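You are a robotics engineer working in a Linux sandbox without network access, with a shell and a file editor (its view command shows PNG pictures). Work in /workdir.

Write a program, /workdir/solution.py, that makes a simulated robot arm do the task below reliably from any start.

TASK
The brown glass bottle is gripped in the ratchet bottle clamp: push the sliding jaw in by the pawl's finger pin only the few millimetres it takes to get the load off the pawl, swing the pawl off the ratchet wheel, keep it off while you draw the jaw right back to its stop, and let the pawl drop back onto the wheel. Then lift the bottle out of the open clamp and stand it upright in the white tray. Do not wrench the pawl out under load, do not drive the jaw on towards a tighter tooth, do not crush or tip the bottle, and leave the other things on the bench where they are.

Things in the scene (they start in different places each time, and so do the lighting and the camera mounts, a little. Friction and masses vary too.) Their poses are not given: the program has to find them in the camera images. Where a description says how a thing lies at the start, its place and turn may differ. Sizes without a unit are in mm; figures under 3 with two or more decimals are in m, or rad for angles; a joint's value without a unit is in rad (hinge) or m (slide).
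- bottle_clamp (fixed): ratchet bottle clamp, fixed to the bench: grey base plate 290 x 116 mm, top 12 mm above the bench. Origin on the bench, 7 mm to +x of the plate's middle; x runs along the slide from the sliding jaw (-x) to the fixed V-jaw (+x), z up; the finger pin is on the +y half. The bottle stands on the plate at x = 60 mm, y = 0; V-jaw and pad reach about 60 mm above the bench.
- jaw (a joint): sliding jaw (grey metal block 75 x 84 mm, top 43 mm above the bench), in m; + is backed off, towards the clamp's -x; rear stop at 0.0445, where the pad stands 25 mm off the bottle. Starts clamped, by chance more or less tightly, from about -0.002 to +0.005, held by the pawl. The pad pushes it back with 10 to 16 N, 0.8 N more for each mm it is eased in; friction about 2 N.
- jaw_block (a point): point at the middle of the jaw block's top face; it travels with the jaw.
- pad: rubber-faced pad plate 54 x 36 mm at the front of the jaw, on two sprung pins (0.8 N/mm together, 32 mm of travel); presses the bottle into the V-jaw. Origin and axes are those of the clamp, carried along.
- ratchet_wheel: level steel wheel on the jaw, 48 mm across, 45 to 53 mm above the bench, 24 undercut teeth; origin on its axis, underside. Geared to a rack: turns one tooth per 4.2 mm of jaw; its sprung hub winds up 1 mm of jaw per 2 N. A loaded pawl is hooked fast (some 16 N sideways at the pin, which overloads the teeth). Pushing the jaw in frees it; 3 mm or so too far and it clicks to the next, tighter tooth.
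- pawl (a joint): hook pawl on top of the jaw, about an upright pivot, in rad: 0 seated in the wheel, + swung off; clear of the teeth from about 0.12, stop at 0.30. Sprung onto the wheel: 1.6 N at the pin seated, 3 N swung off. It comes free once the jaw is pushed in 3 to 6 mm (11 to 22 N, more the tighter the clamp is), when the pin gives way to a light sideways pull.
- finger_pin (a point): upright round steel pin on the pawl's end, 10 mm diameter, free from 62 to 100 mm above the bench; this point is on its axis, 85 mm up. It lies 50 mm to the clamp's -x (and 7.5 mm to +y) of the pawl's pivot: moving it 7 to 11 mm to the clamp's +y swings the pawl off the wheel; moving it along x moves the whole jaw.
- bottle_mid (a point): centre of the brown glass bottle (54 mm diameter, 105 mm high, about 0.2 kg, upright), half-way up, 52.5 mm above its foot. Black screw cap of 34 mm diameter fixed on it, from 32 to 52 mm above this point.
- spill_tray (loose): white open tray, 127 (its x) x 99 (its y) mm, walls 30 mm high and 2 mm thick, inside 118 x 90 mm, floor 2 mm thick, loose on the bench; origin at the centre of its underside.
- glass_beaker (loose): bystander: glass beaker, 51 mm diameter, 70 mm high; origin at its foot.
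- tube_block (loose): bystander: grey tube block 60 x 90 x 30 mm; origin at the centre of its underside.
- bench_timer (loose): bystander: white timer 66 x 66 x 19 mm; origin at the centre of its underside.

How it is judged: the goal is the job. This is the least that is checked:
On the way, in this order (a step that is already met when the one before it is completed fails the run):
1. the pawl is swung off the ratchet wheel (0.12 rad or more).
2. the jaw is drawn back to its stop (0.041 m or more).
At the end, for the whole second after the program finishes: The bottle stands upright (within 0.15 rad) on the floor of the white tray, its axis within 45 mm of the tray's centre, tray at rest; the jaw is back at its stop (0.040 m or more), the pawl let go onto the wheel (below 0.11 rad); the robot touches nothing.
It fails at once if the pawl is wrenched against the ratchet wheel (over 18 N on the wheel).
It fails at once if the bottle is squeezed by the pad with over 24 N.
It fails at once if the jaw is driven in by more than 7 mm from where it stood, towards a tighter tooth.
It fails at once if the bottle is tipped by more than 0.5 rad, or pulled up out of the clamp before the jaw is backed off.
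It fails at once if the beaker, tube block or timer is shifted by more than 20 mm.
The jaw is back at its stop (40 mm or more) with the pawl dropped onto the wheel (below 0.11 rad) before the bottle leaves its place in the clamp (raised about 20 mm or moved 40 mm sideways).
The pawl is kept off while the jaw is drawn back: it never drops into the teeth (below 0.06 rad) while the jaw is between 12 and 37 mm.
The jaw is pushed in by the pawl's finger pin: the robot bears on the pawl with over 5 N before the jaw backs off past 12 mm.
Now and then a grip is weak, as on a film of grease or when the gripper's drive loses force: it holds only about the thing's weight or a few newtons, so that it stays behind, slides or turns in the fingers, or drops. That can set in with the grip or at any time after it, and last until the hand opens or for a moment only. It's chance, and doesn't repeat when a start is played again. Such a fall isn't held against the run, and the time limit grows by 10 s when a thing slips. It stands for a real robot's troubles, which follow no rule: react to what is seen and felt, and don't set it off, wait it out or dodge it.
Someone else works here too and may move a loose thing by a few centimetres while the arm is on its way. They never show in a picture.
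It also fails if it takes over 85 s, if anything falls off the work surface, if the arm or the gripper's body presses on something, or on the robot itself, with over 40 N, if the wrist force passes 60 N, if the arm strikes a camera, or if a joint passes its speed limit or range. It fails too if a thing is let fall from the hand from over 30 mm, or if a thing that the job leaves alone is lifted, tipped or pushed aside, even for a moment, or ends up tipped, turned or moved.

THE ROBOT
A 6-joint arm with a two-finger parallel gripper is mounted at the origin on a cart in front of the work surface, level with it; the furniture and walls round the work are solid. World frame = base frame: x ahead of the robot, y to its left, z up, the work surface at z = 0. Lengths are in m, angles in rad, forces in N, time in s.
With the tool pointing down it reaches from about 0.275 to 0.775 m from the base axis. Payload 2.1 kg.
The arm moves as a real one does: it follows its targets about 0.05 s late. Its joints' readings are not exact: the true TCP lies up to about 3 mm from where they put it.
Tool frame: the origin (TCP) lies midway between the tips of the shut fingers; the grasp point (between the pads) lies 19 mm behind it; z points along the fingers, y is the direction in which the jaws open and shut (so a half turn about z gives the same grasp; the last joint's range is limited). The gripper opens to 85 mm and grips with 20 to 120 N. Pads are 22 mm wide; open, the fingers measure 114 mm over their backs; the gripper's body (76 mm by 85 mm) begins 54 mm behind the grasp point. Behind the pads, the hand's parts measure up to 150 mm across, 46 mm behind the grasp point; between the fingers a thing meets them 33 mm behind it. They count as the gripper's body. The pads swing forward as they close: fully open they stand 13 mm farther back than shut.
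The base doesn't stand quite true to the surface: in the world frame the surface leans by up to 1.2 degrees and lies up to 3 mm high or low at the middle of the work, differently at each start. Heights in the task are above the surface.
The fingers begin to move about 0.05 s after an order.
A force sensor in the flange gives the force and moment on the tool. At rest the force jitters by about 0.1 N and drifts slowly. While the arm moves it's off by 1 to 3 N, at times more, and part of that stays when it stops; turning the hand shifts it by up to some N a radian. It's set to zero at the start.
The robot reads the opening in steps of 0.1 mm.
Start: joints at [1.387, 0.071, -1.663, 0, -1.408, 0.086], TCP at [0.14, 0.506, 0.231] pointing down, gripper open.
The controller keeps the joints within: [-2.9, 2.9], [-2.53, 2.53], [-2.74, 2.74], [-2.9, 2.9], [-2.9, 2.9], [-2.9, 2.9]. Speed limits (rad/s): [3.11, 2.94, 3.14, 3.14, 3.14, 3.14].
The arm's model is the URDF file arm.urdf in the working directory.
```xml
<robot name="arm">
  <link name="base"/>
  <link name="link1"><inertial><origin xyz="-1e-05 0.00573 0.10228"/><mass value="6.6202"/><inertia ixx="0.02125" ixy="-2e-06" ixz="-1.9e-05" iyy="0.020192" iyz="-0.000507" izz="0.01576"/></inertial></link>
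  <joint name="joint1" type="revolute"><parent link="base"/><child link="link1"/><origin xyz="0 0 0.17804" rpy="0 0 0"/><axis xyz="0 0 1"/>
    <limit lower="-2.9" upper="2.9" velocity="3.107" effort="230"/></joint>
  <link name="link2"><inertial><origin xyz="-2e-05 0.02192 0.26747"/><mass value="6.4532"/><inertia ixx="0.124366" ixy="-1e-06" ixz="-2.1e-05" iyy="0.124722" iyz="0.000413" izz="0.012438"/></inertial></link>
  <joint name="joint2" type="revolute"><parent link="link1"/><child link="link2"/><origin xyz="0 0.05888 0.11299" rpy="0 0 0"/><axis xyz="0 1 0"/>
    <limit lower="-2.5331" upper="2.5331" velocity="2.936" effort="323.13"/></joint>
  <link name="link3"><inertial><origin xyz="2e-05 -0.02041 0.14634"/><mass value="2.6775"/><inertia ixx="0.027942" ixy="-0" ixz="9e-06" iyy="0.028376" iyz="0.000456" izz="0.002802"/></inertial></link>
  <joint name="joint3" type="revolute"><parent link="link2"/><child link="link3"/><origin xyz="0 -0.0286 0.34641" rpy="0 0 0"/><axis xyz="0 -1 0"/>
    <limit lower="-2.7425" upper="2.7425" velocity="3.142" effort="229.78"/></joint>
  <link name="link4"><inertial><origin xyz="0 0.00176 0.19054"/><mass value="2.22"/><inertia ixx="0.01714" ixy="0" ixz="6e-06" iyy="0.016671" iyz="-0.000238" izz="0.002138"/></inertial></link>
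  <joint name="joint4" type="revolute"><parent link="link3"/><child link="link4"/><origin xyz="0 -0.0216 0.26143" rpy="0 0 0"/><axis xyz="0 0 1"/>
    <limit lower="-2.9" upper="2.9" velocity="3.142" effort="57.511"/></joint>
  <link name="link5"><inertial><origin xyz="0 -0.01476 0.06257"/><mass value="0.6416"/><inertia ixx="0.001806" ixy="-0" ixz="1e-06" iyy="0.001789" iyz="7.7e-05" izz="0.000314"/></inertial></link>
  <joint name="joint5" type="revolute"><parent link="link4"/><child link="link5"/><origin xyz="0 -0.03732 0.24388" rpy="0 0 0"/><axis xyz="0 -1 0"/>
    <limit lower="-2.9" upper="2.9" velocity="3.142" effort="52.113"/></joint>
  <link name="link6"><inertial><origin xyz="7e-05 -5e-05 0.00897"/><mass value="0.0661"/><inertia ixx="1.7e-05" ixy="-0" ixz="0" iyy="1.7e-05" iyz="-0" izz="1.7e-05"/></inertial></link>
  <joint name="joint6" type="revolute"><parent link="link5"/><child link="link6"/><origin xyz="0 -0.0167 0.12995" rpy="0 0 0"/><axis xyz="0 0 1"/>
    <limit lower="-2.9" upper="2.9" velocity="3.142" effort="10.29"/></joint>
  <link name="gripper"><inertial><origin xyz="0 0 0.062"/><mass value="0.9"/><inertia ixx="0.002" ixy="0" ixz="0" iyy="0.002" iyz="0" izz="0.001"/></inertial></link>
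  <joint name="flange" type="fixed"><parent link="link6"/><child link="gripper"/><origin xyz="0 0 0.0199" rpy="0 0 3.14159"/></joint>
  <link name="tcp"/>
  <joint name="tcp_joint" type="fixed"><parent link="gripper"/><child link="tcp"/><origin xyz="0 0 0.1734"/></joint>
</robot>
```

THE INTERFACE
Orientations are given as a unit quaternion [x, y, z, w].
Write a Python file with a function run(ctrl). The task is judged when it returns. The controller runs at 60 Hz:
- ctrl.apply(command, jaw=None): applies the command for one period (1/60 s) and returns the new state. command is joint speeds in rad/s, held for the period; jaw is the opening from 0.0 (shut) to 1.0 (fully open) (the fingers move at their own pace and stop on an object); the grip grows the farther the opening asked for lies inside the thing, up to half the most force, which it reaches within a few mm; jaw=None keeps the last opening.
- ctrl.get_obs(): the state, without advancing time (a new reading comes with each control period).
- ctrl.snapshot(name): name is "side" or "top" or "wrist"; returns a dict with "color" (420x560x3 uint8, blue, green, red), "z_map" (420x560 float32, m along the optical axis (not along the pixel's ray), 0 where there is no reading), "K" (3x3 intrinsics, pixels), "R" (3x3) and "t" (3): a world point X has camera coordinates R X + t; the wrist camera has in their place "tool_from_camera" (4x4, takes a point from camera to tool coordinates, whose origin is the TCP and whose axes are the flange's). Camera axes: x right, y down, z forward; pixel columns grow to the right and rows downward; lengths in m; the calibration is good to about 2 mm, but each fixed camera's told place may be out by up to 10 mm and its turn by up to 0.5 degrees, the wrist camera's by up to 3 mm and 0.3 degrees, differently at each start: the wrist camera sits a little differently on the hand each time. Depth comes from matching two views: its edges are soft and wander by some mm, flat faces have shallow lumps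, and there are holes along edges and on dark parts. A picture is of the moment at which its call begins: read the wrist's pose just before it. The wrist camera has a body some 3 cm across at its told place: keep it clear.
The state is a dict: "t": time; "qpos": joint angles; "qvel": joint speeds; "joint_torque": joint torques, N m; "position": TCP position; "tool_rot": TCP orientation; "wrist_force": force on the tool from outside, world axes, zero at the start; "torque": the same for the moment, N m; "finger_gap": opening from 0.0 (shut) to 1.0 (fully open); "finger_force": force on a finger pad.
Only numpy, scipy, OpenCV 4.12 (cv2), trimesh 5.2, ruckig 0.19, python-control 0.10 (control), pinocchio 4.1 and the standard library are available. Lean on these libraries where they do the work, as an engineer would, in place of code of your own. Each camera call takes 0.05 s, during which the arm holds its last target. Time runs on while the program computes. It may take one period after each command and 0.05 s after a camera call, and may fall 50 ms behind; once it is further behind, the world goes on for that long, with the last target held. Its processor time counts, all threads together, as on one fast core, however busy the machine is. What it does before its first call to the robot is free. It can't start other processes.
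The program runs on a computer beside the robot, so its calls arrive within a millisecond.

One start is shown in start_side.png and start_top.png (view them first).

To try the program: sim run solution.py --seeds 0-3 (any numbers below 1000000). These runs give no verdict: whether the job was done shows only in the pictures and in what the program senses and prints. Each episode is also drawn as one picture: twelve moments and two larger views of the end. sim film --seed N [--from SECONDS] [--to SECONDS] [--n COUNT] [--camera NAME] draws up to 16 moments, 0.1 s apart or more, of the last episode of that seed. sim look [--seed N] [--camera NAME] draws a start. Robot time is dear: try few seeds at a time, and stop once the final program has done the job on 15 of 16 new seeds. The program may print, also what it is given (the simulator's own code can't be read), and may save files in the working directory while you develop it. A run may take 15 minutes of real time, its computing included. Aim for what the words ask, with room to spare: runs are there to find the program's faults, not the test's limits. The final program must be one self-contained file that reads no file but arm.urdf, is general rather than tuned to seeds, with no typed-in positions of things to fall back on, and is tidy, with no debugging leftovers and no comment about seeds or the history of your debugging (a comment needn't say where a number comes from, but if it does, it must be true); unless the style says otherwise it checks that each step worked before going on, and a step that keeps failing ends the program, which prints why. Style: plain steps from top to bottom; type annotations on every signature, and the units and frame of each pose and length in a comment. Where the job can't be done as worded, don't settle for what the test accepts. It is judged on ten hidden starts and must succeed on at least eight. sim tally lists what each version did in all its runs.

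View /workdir/start_side.png

View /workdir/start_top.png

```bash
cd /workdir; ls -la; sim --help; cat arm.urdf | head -5; nproc; python -V
```

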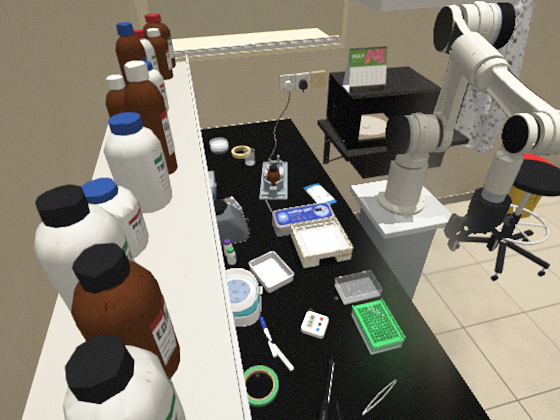

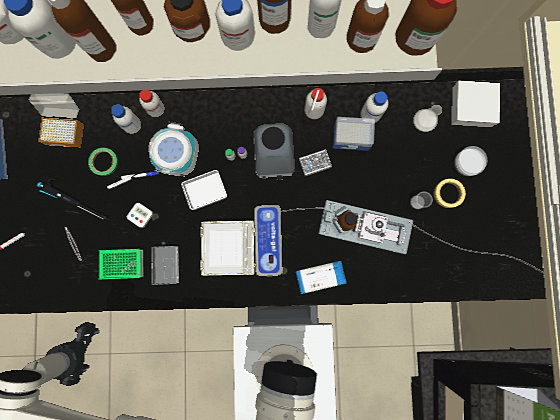

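```text
total 784
drwxr-xr-x  3 agent agent   4096 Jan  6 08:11 .
drwxr-xr-x 23 root  root    4096 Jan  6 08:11 ..
-rw-r--r--  1 agent agent   3038 Jan  1  1970 arm.urdf
drwxr-xr-x  2 agent agent   4096 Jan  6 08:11 pics
-rw-r--r--  1 agent agent 419621 Jan  1  1970 start_side.png
-rw-r--r--  1 agent agent 361726 Jan  1  1970 start_top.png
usage: sim [-h] {run,look,film,tally} ...

positional arguments:
  {run,look,film,tally}

options:
  -h, --help            show this help message and exit
<robot name="arm">
  <link name="base"/>
  <link name="link1"><inertial><origin xyz="-1e-05 0.00573 0.10228"/><mass value="6.6202"/><inertia ixx="0.02125" ixy="-2e-06" ixz="-1.9e-05" iyy="0.020192" iyz="-0.000507" izz="0.01576"/></inertial></link>
  <joint name="joint1" type="revolute"><parent link="base"/><child link="link1"/><origin xyz="0 0 0.17804" rpy="0 0 0"/><axis xyz="0 0 1"/>
    <limit lower="-2.9" upper="2.9" velocity="3.107" effort="230"/></joint>
4
Python 3.13.15
```

```bash
cd /workdir; for c in run look film tally; do sim $c --help; done; ls pics; for s in 0 1 2 3; do sim look --seed $s --camera top; done; sim tally
```

```text
usage: sim run [-h] [--seeds SEEDS] [--film] program

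positional arguments:
  program

options:
  -h, --help     show this help message and exit
  --seeds SEEDS
  --film
usage: sim look [-h] [--seed SEED] [--camera CAMERA]

options:
  -h, --help       show this help message and exit
  --seed SEED
  --camera CAMERA
usage: sim film [-h] [--seed SEED] [--from START] [--to STOP] [--n N]
                [--camera CAMERA]

options:
  -h, --help       show this help message and exit
  --seed SEED
  --from START
  --to STOP
  --n N
  --camera CAMERA
usage: sim tally [-h] [program]

positional arguments:
  program

options:
  -h, --help  show this help message and exit
picture: /workdir/pics/look_1.png
picture: /workdir/pics/look_2.png
picture: /workdir/pics/look_3.png
picture: /workdir/pics/look_4.png
no runs yet
```

```bash
cd /workdir; python -c "
import cv2,numpy as np
im=[cv2.imread(f'pics/look_{i}.png') for i in range(1,5)]
print(im[0].shape)
cv2.imwrite('m.png',np.vstack([np.hstack(im[:2]),np.hstack(im[2:])]))"
```

View /workdir/m.png

```text
(420, 560, 3)
```

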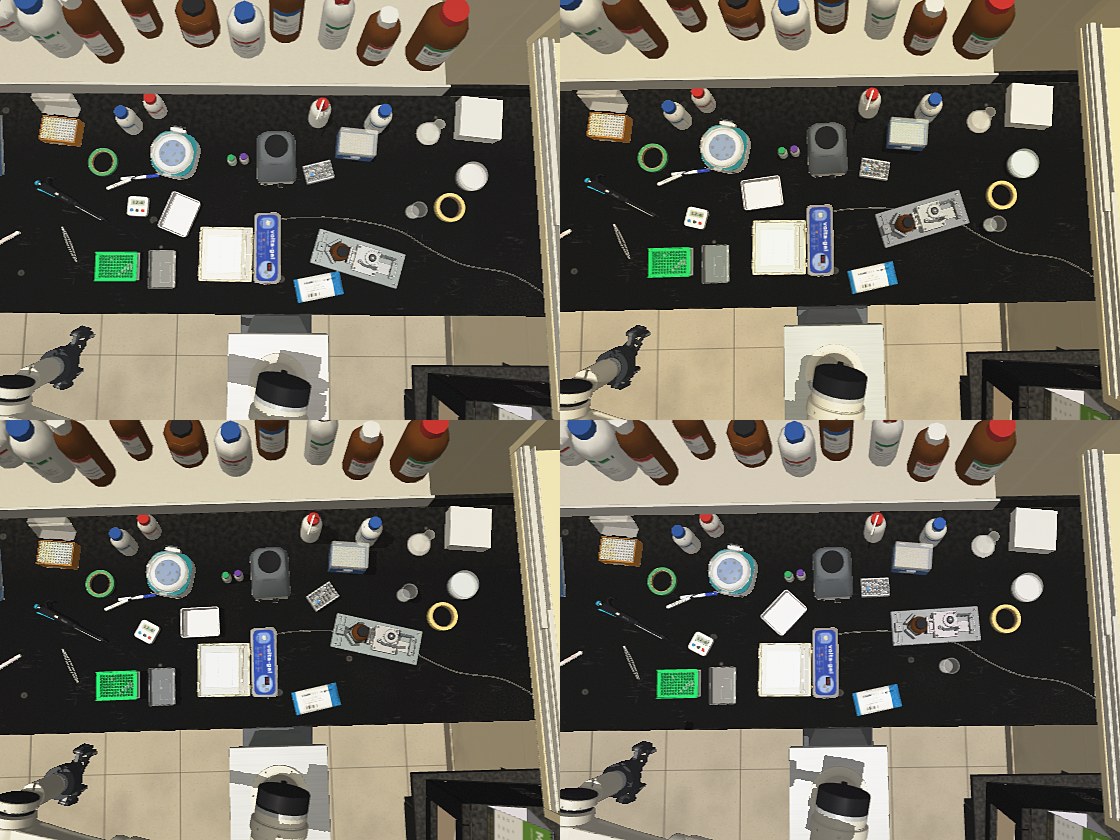

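```bash
cd /workdir; mkdir -p dev; cat > dev/p0.py <<'E'
import pickle,time,numpy as np
def run(ctrl):
    d={n:ctrl.snapshot(n) for n in ('top','side','wrist')}
    d['obs']=ctrl.get_obs()
    print(d['obs']); 
    for n in ('top','side','wrist'): print(n,{k:v for k,v in d[n].items() if k not in('color','z_map')})
    pickle.dump(d,open('/workdir/dev/s0.pkl','wb'))
E
sim run dev/p0.py --seeds 0; ls dev pics
```

```text
seed 0: ran (1.45 s)
  peaks (forces smoothed over 0.04 s; joint_speed as a share of its limit): {'wrist_N': 0.04, 'joint_speed': 0.0}
  printed:
    {'t': 0.15, 'qpos': array([ 1.38752038e+00,  7.06179533e-02, -1.66332013e+00,  8.48552850e-05,
           -1.40772352e+00,  8.64984715e-02]), 'qvel': array([-0.00146435, -0.00065963, -0.00164036,  0.00047326, -0.00032851,
           -0.00021201]), 'joint_torque': array([-1.17615410e-02, -2.82690950e+01,  2.39027130e+01, -7.89593963e-01,
            7.50196804e-03,  1.86682430e-02]), 'position': array([0.13987525, 0.5060019 , 0.23125011]), 'tool_rot': array([ 7.95778643e-01,  6.05587606e-01, -5.36663084e-05, -7.82822542e-06]), 'wrist_force': array([ 0.00335998,  0.0793275 , -0.09824443]), 'torque': array([-0.00130258,  0.00576963, -0.00707636]), 'finger_force': 0.0, 'finger_gap': 1.0001170960187353}
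    top {'K': array([[422.22206398,   0.        , 273.19434928],
           [  0.        , 422.22206398, 211.50579009],
           [  0.        ,   0.        ,   1.        ]]), 'R': array([[-1.92391751e-04, -9.99954761e-01, -9.50991913e-03],
           [-9.93337840e-01,  1.28700972e-03, -1.15231420e-01],
           [ 1.15238447e-01,  9.42439295e-03, -9.93293150e-01]]), 't': array([0.01747531, 0.54504825, 1.33530036])}
    side {'K': array([[358.62702439,   0.        , 275.82149516],
           [  0.        , 358.62702439, 205.92573615],
           [  0.        ,   0.        ,   1.        ]]), 'R': array([[-0.97973131,  0.20028081, -0.00376232],
           [ 0.12666046,  0.6048268 , -0.78621986],
           [-0.1551892 , -0.77076076, -0.61793541]]), 't': array([0.50935254, 0.00422222, 1.44693845])}
    wrist {'K': array([[464.68003484,   0.        , 278.77530246],
           [  0.        , 464.68003484, 210.88033868],
           [  0.        ,   0.        ,   1.        ]]), 'tool_from_camera': array([[ 8.35847541e-04, -9.66053895e-01, -2.58339260e-01,
             6.44076020e-02],
           [ 9.99999415e-01,  6.30129312e-04,  8.79108255e-04,
            -1.51062814e-02],
           [-6.86478813e-04, -2.58339844e-01,  9.66053857e-01,
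            -1.42498556e-01],
           [ 0.00000000e+00,  0.00000000e+00,  0.00000000e+00,
             1.00000000e+00]])}
1 run
dev:
p0.py
s0.pkl

pics:
look_1.png
look_2.png
look_3.png
look_4.png
```

```bash
cd /workdir; cat > dev/u.py <<'E'
import pickle,numpy as np,cv2
from scipy.spatial.transform import Rotation as Ro
def cloud(s,obs=None):
    z=s['z_map'];K=s['K'];v,u=np.mgrid[:z.shape[0],:z.shape[1]]
    P=np.stack([(u-K[0,2])/K[0,0]*z,(v-K[1,2])/K[1,1]*z,z],-1)
    if 'R' in s: W=(P-s['t'])@s['R']
    else:
        T=np.eye(4);T[:3,:3]=Ro.from_quat(obs['tool_rot']).as_matrix();T[:3,3]=obs['position'];T=T@s['tool_from_camera']
        W=P@T[:3,:3].T+T[:3,3]
    W[z==0]=np.nan
    return W
def col(h,lo,hi):
    im=cv2.applyColorMap((np.clip((np.nan_to_num(h)-lo)/(hi-lo),0,1)*255).astype(np.uint8),cv2.COLORMAP_TURBO);im[np.isnan(h)]=0;return im
E
cd dev; python -c "
from u import *
d=pickle.load(open('s0.pkl','rb'))
W=cloud(d['top'])
a=np.vstack([d['top']['color'][60:330],col(W[...,2],-.02,.14)[60:330]])
cv2.imwrite('../m.png',cv2.resize(a,None,fx=2.5,fy=2.5,interpolation=0))
for p in [(358,258),(180,213),(225,254),(250,60),(250,88),(275,150),(545,200)]: print(p,W[p[1],p[0]])
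W=cloud(d['side'])
cv2.imwrite('../m2.png',np.hstack([d['wrist']['color'],col(W[...,2],-.02,.8)]))
print(-d['side']['R'].T@d['side']['t'],-d['top']['R'].T@d['top']['t'])
"
```

View /workdir/m.png

View /workdir/m2.png

```text
(358, 258) [ 0.39534335 -0.25239295  0.03734077]
(180, 213) [0.54277154 0.32382918 0.01210059]
(225, 254) [0.4078776  0.16873169 0.0540058 ]
(250, 60) [0.81693371 0.06235328 0.52321046]
(250, 88) [0.75296159 0.06179954 0.52571936]
(275, 150) [0.72231898 0.01057737 0.13161659]
(545, 200) [ 0.51908793 -0.58268275  0.46758369]
[0.72304307 1.01067611 0.89935045] [0.38754247 0.00418864 1.38931757]
```

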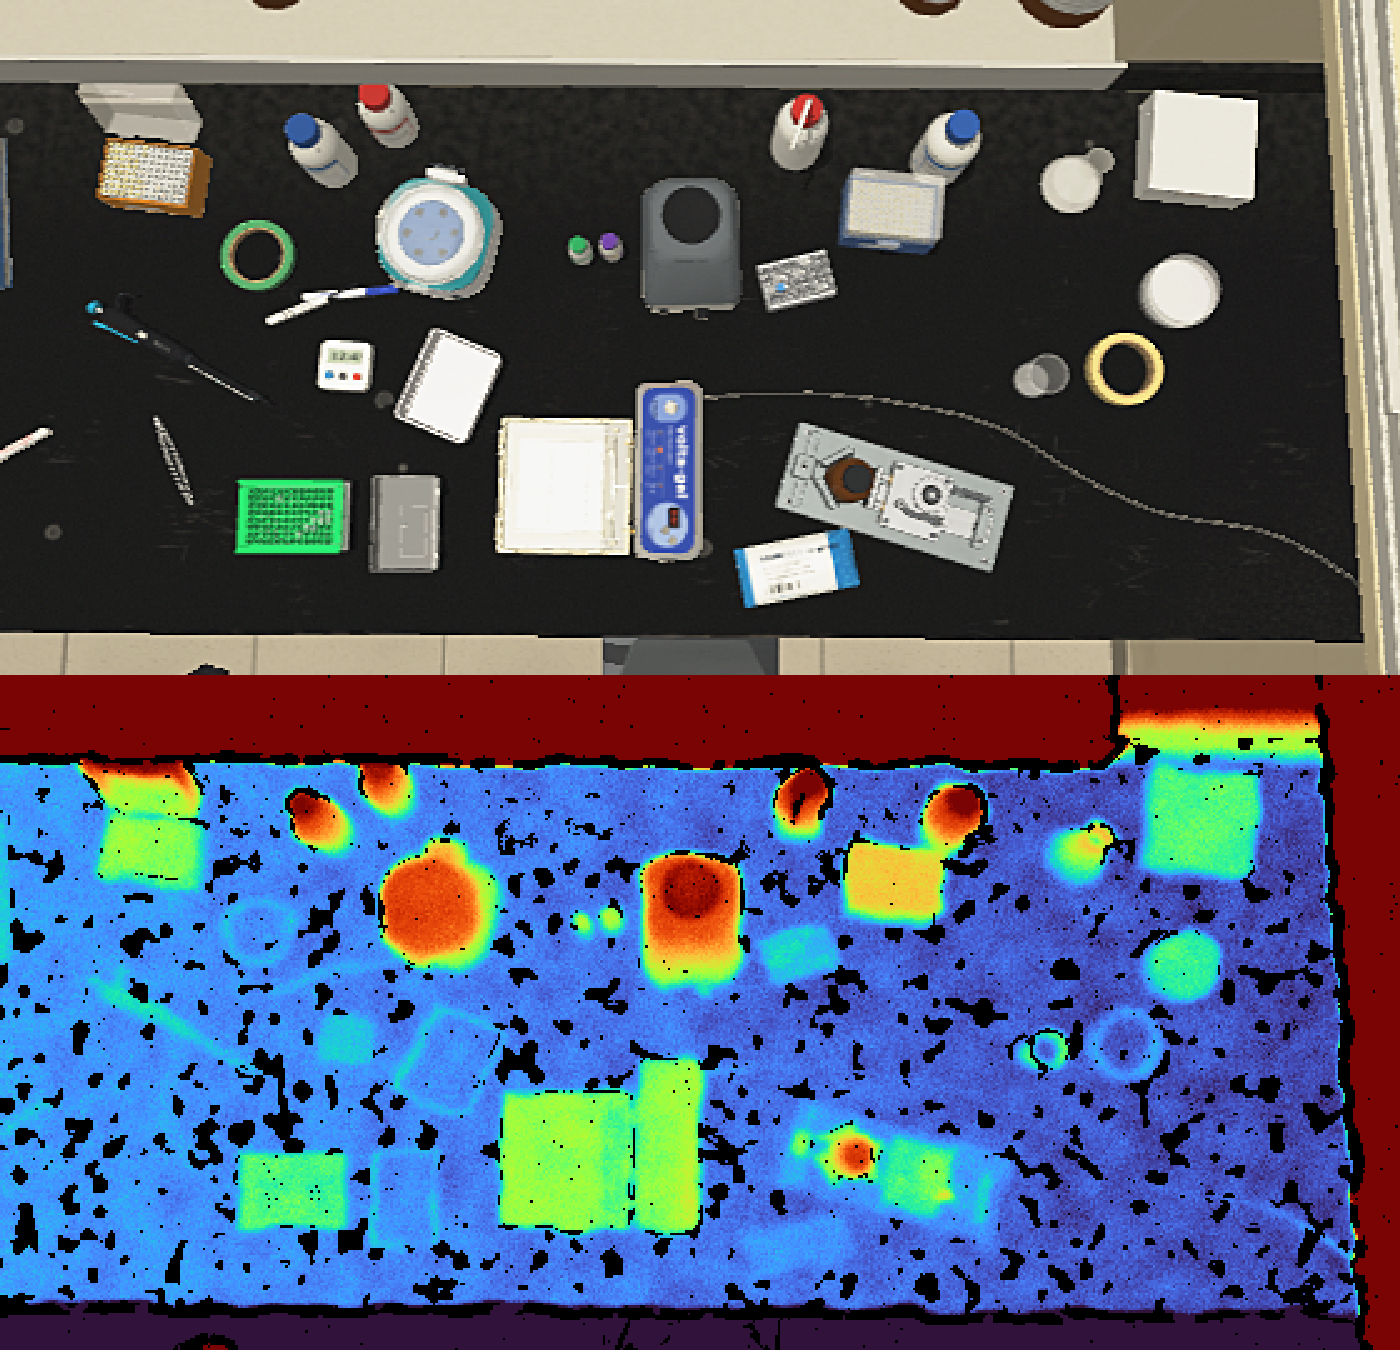

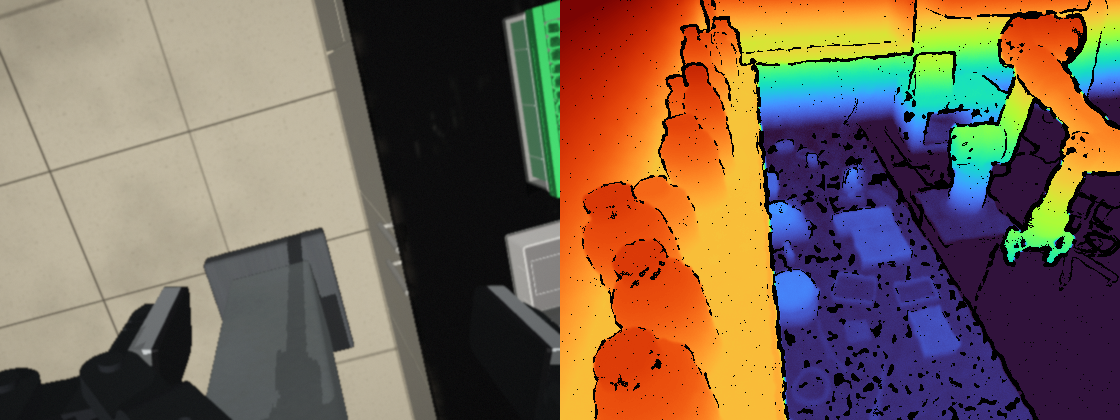

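```bash
cd /workdir; cat > dev/p1.py <<'E'
import pickle,time,numpy as np, pinocchio as pin
from scipy.spatial.transform import Rotation as Ro
m=pin.buildModelFromUrdf('arm.urdf');dd=m.createData();fid=m.getFrameId('tcp')
def fk(q):
    pin.framesForwardKinematics(m,dd,q);return dd.oMf[fid].copy()
def ik(p,R,q):
    q=q.copy()
    for i in range(50):
        T=fk(q);e=np.r_[p-T.translation,pin.log3(R@T.rotation.T)]
        if np.linalg.norm(e)<1e-6:break
        J=pin.computeFrameJacobian(m,dd,q,fid,pin.LOCAL_WORLD_ALIGNED)
        dq=np.linalg.solve(J,e);q+=dq*min(1,.3/abs(dq).max())
    return q
def down(y): return Ro.from_euler('z',y).as_matrix()@np.diag([1,-1,-1.])
def run(ctrl):
    out=[]
    q=ctrl.get_obs()['qpos'].copy()
    def go(p,R,T):
        nonlocal q
        q1=ik(np.array(p),R,q);q0=q.copy();n=int(T*60);print(q1)
        for i in range(1,n+1):
            s=i/n;s=s**3*(10-15*s+6*s*s);qn=q0+s*(q1-q0);o=ctrl.apply((qn-q)*60);q=qn
        for i in range(20):o=ctrl.apply(np.zeros(6))
        print(o['t'],o['qpos']-q,o['wrist_force'])
    def snap():
        o=ctrl.get_obs();out.append((ctrl.snapshot('wrist'),o,ctrl.snapshot('top')))
    go([.5,.3,.2],down(.3),2);snap()
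    go([.39,-.26,.22],down(-.28),2.5);snap()
    go([.36,-.30,.14],down(-.28),1);snap()
    go([.41,-.19,.15],down(-.28),1);snap()
    go([.41,-.22,.17],down(-.28)@Ro.from_euler('y',-.6).as_matrix(),1.5);snap()
    pickle.dump(out,open('/workdir/dev/s1.pkl','wb'))
E
sim run dev/p1.py --seeds 0; cd dev; python -c "
from u import *
d=pickle.load(open('s1.pkl','rb'))
r=[np.hstack([s['color'],col(cloud(s,o)[...,2],-.02,.13)]) for s,o,t in d]
cv2.imwrite('../m.png',cv2.resize(np.vstack(r[1:3]),None,fx=1.6,fy=1.6))
cv2.imwrite('../m2.png',np.vstack([r[0],r[3],r[4]]))
"
```

View /workdir/m.png

View /workdir/m2.png

```text
seed 0: ran (11.47 s)
  peaks (forces smoothed over 0.04 s; joint_speed as a share of its limit): {'wrist_N': 0.75, 'joint_speed': 0.27}
  printed:
    [ 6.18255375e-01  2.52866127e-01 -1.52355584e+00 -1.07994386e-11
     -1.36517068e+00  3.18258029e-01]
    2.3333 [ 3.90226292e-04 -1.73477030e-04  1.17549032e-05  7.51727027e-05
      1.24373961e-06  5.48604807e-05] [ 5.9010669  -3.89167861 -0.67320813]
    [-4.91119933e-01 -8.72279031e-02 -1.84286910e+00  2.87923920e-18
     -1.38595146e+00 -2.11117280e-01]
    5.2667 [ 3.88944077e-04  1.32373591e-04  8.65170447e-05 -2.37803119e-04
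      4.46821009e-05  1.01128265e-05] [ 6.49736349 -9.08481754 -0.27020409]
    [-5.97833480e-01 -2.29649887e-02 -1.94550826e+00 -3.34762163e-18
     -1.21904939e+00 -3.17830827e-01]
    6.7 [-8.43024359e-06  3.39523220e-04 -1.53662560e-04 -2.44723417e-04
      8.75808042e-05 -4.60612106e-05] [ 6.42174477 -8.77766463  0.15998619]
    [-3.33448969e-01 -8.29273639e-02 -1.98217060e+00  3.06710532e-18
     -1.24234942e+00 -5.34463152e-02]
    8.1333 [-9.16315119e-04 -5.82552066e-04  1.06392059e-04  2.26909742e-04
      6.31967722e-05  1.33004968e-04] [ 6.61147984 -9.281005   -0.36944611]
    [-0.36249035  0.49246193 -1.40460521 -0.04831714 -1.84263697 -0.08111157]
    10.0667 [-1.53654523e-04 -8.06350850e-04  3.53026970e-05 -1.38204005e-05
     -4.51210330e-05  5.97285475e-05] [ 4.39195244 -9.18900957 -4.1690406 ]
seed 0 drawn, picture: /workdir/pics/film_2_0.png
1 run
```

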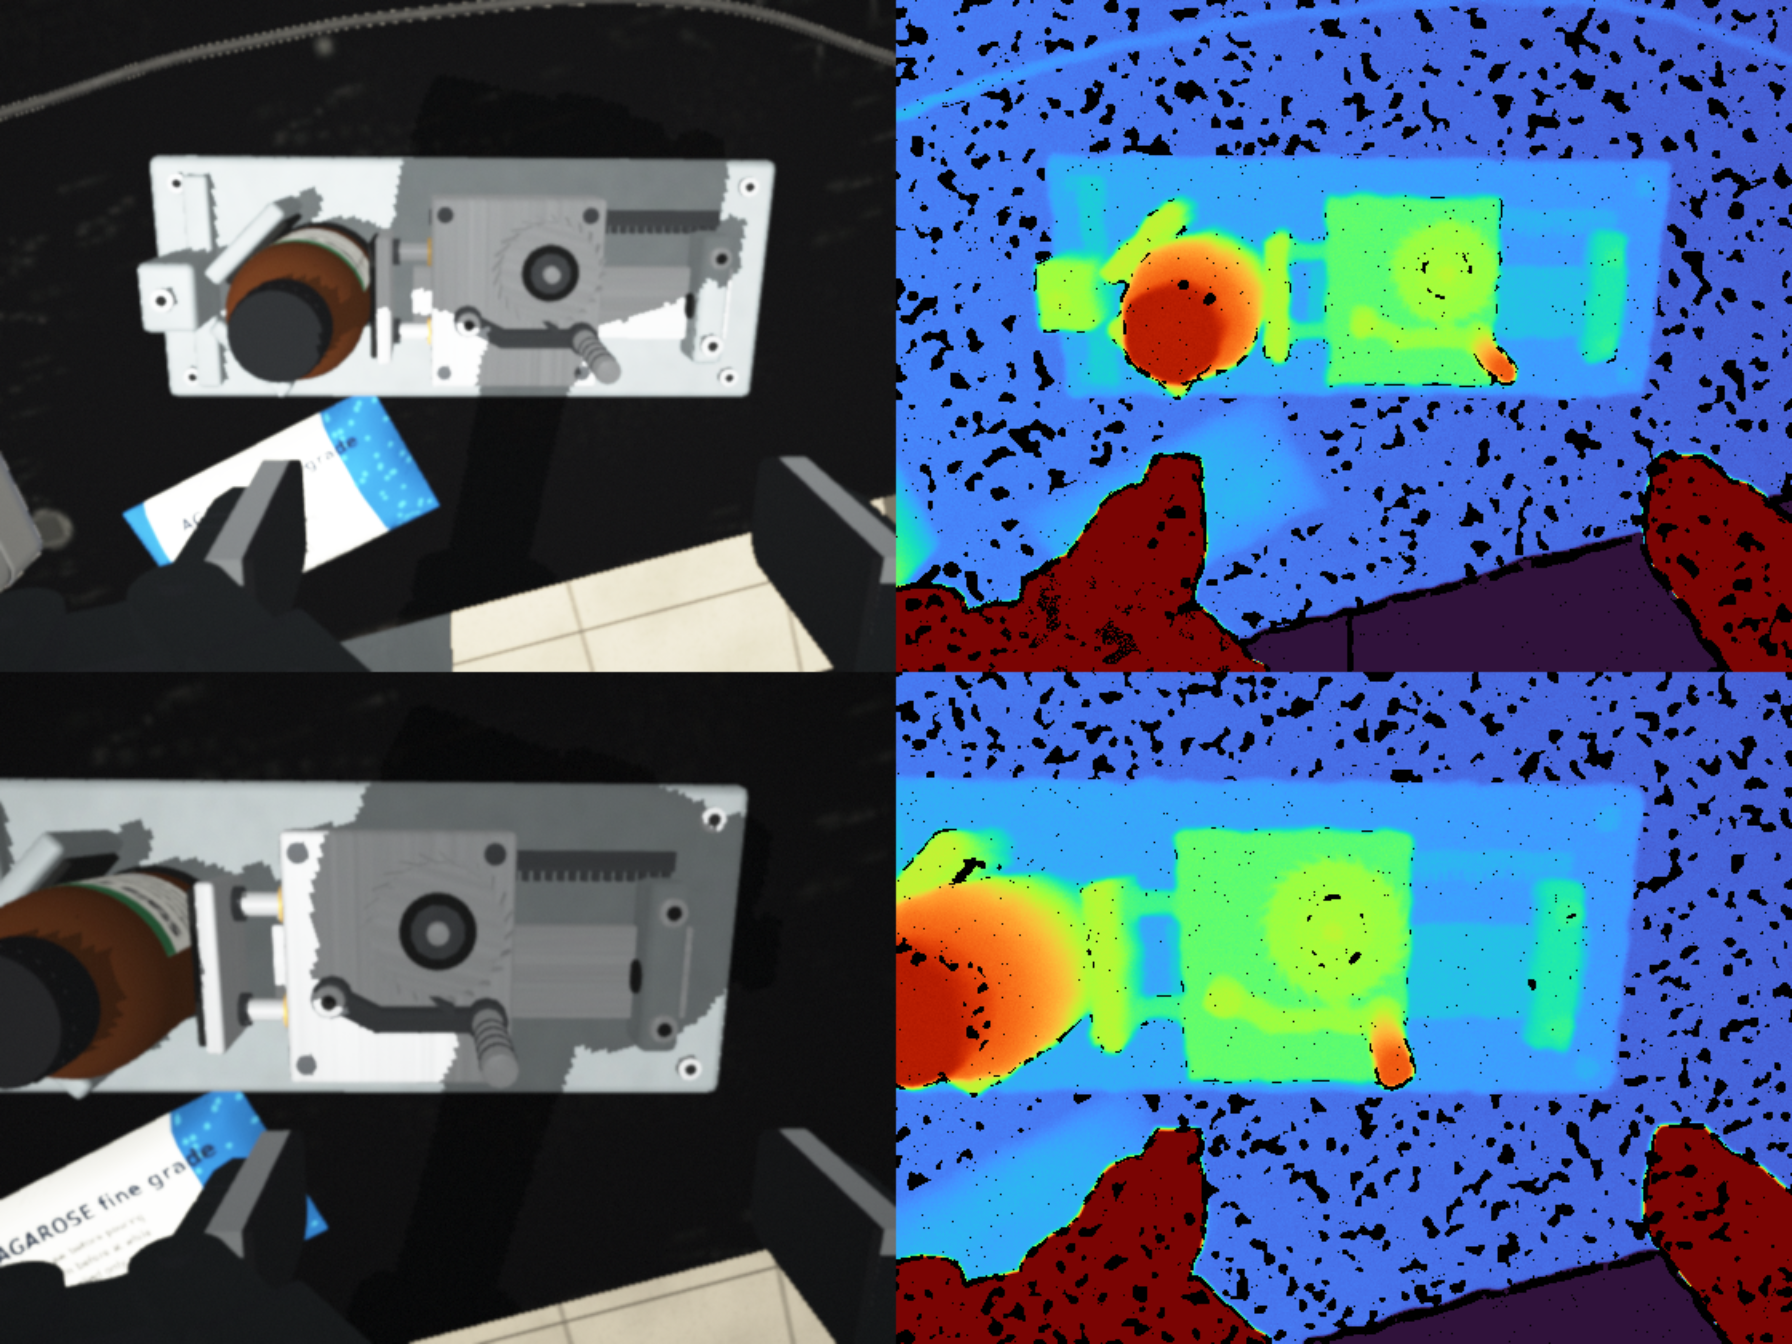

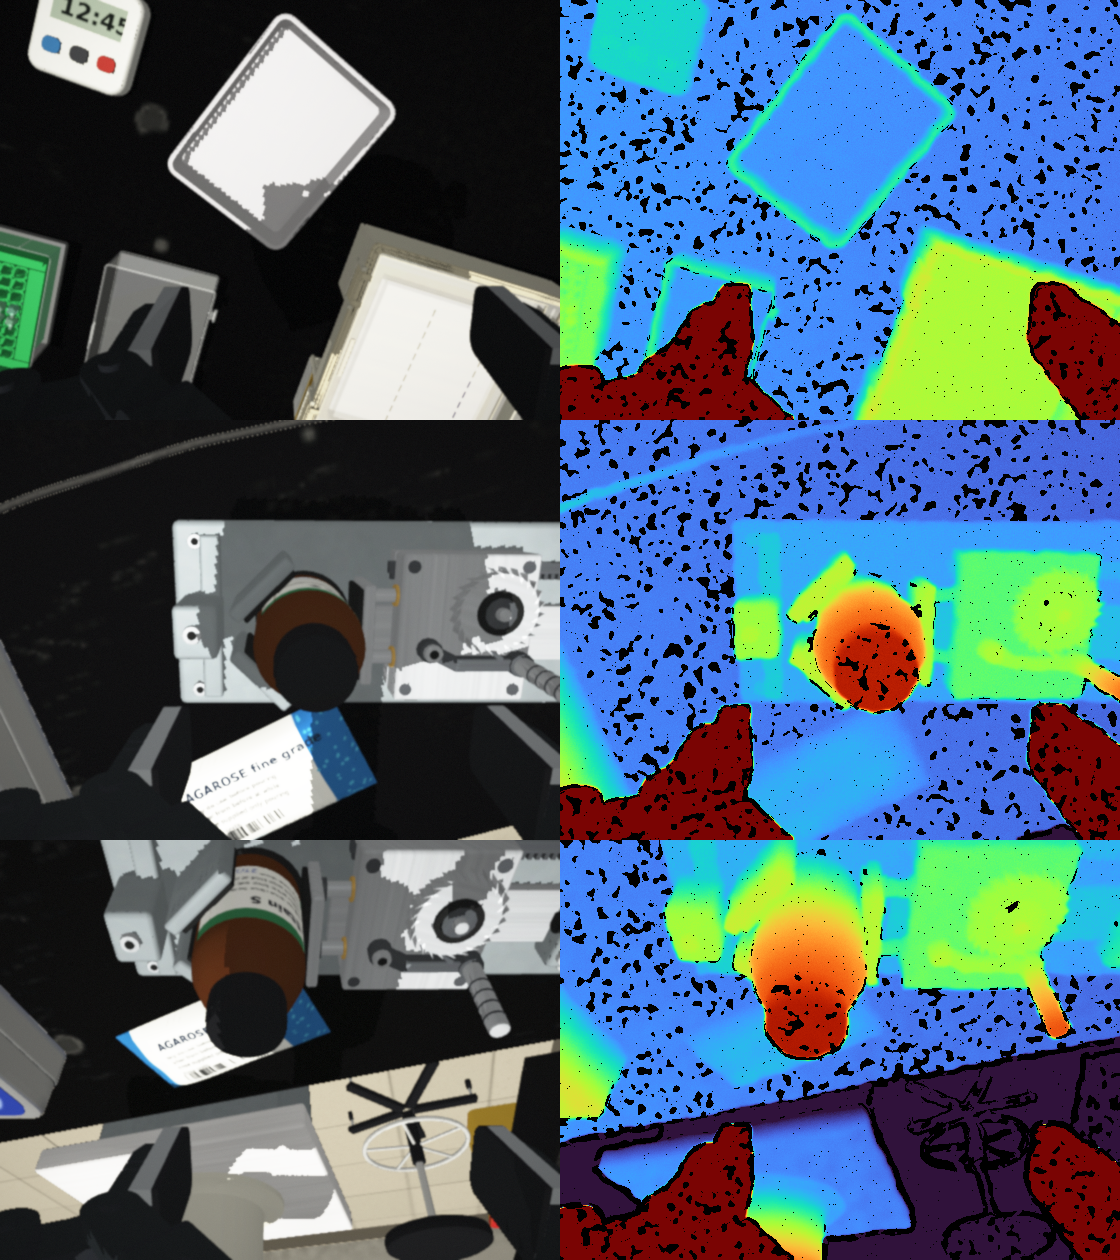

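```bash
cd /workdir/dev; cat > a1.py <<'E'
from u import *
d=pickle.load(open('s1.pkl','rb'))
def plane(P,n0=None):
    k=np.abs(P[:,2])<.02
    for tol in (.01,.005,.003,.002):
        c=np.linalg.lstsq(np.c_[P[k,:2],np.ones(k.sum())],P[k,2],rcond=None)[0]
        k=np.abs(P[:,2]-P[:,:2]@c[:2]-c[2])<tol
    return c
W=cloud(d[0][2]).reshape(-1,3);W=W[~np.isnan(W[:,0])];print(plane(W))
ims=[]
for s,o,t in d:
    W=cloud(s,o);P=W.reshape(-1,3);P=P[~np.isnan(P[:,0])]
    c=plane(P);print('plane',c)
    h=P[:,2]-P[:,:2]@c[:2]-c[2]
    k=(h>.108)&(h<.125)&(np.linalg.norm(P[:,:2]-[.42,-.19],axis=1)<.04)
    if k.sum()<10: continue
    kk=k&(h>np.median(h[k])-.002)
    cc,r=cv2.minEnclosingCircle(P[kk,:2].astype(np.float32)*1000);print('cap',P[kk].mean(0),cc,r,np.median(h[k]))
    k2=(h>.085)&(h<.105)&(np.linalg.norm(P[:,:2]-[.355,-.31],axis=1)<.03)
    if k2.sum(): print('pin',P[k2].mean(0),P[k2&(h>.096)].mean(0),h[k2].max(),k2.sum())
    R=Ro.from_euler('z',np.pi/2-.28).as_matrix()[:2,:2]
    L=(P[:,:2]-np.array(cc)/1000)@R+[.06,0]
    im=np.full((300,700),np.nan);i=np.argsort(h);u=(L[i,0]*2000+350).astype(int);v=(150-L[i,1]*2000).astype(int);k=(u>=0)&(u<700)&(v>=0)&(v<300)&(h[i]<.125);im[v[k],u[k]]=h[i][k]
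    im=col(im,0,.125)
    for x in range(-150,160,50): cv2.line(im,(350+2*x,0),(350+2*x,10),(255,255,255))
    r=np.linalg.norm(L-[.06,0],axis=1);im2=np.zeros((300,700,3),np.uint8);k=(r<.05)&(h>0)&(h<.125)
    im2[(299-h[k]*2000).astype(int),(r[k]*2000).astype(int)]=255
    k=(L[:,0]<-.02)&(L[:,0]>-.09)&(abs(L[:,1])<.06)&(h>0)&(h<.125)
    im2[(299-h[k]*2000).astype(int),(L[k,1]*2000+250).astype(int)]=255
    im2[(299-h[k]*2000).astype(int),(L[k,0]*2000+650).astype(int)]=255
    for z in range(0,130,20):im2[299-2*z,::4]=(0,255,0)
    ims.append(np.hstack([im,im2]))
cv2.imwrite('../m.png',np.vstack(ims))
E
python a1.py
```

View /workdir/m.png

```text
[-0.00262563  0.01162499  0.00368422]
plane [-0.00641209  0.01640363  0.00481376]
plane [-0.00126265  0.01928701  0.00568048]
cap [ 0.41089799 -0.19029622  0.118415  ] (410.25555419921875, -190.1864776611328) 16.558210372924805 0.11683753436844918
pin [ 0.3608953  -0.29732812  0.09485644] [ 0.36076652 -0.29779909  0.09890925] 0.1021452492892039 239
plane [0.00281265 0.02566744 0.00713573]
cap [ 0.40739566 -0.1987353   0.11870983] (409.40301513671875, -193.39279174804688) 16.14607048034668 0.11535670879392694
pin [ 0.36105454 -0.29841153  0.0964171 ] [ 0.36062116 -0.2986523   0.09969251] 0.10150504725574526 539
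plane [-0.00393229  0.01902158  0.00641637]
cap [ 0.41115784 -0.19038307  0.11807807] (410.5113525390625, -190.19622802734375) 16.5670108795166 0.11681204454054814
pin [ 0.36141577 -0.29521328  0.08864439] [ 0.34234363 -0.28561057  0.10321709] 0.10357967904021953 211
plane [-0.00053752  0.01936535  0.0066717 ]
cap [ 0.41347193 -0.19143861  0.11968404] (410.55364990234375, -189.71115112304688) 18.003402709960938 0.11676062393881637
pin [ 0.36198397 -0.29763252  0.09552688] [ 0.36192945 -0.29761765  0.10010078] 0.10200722289375354 650
```

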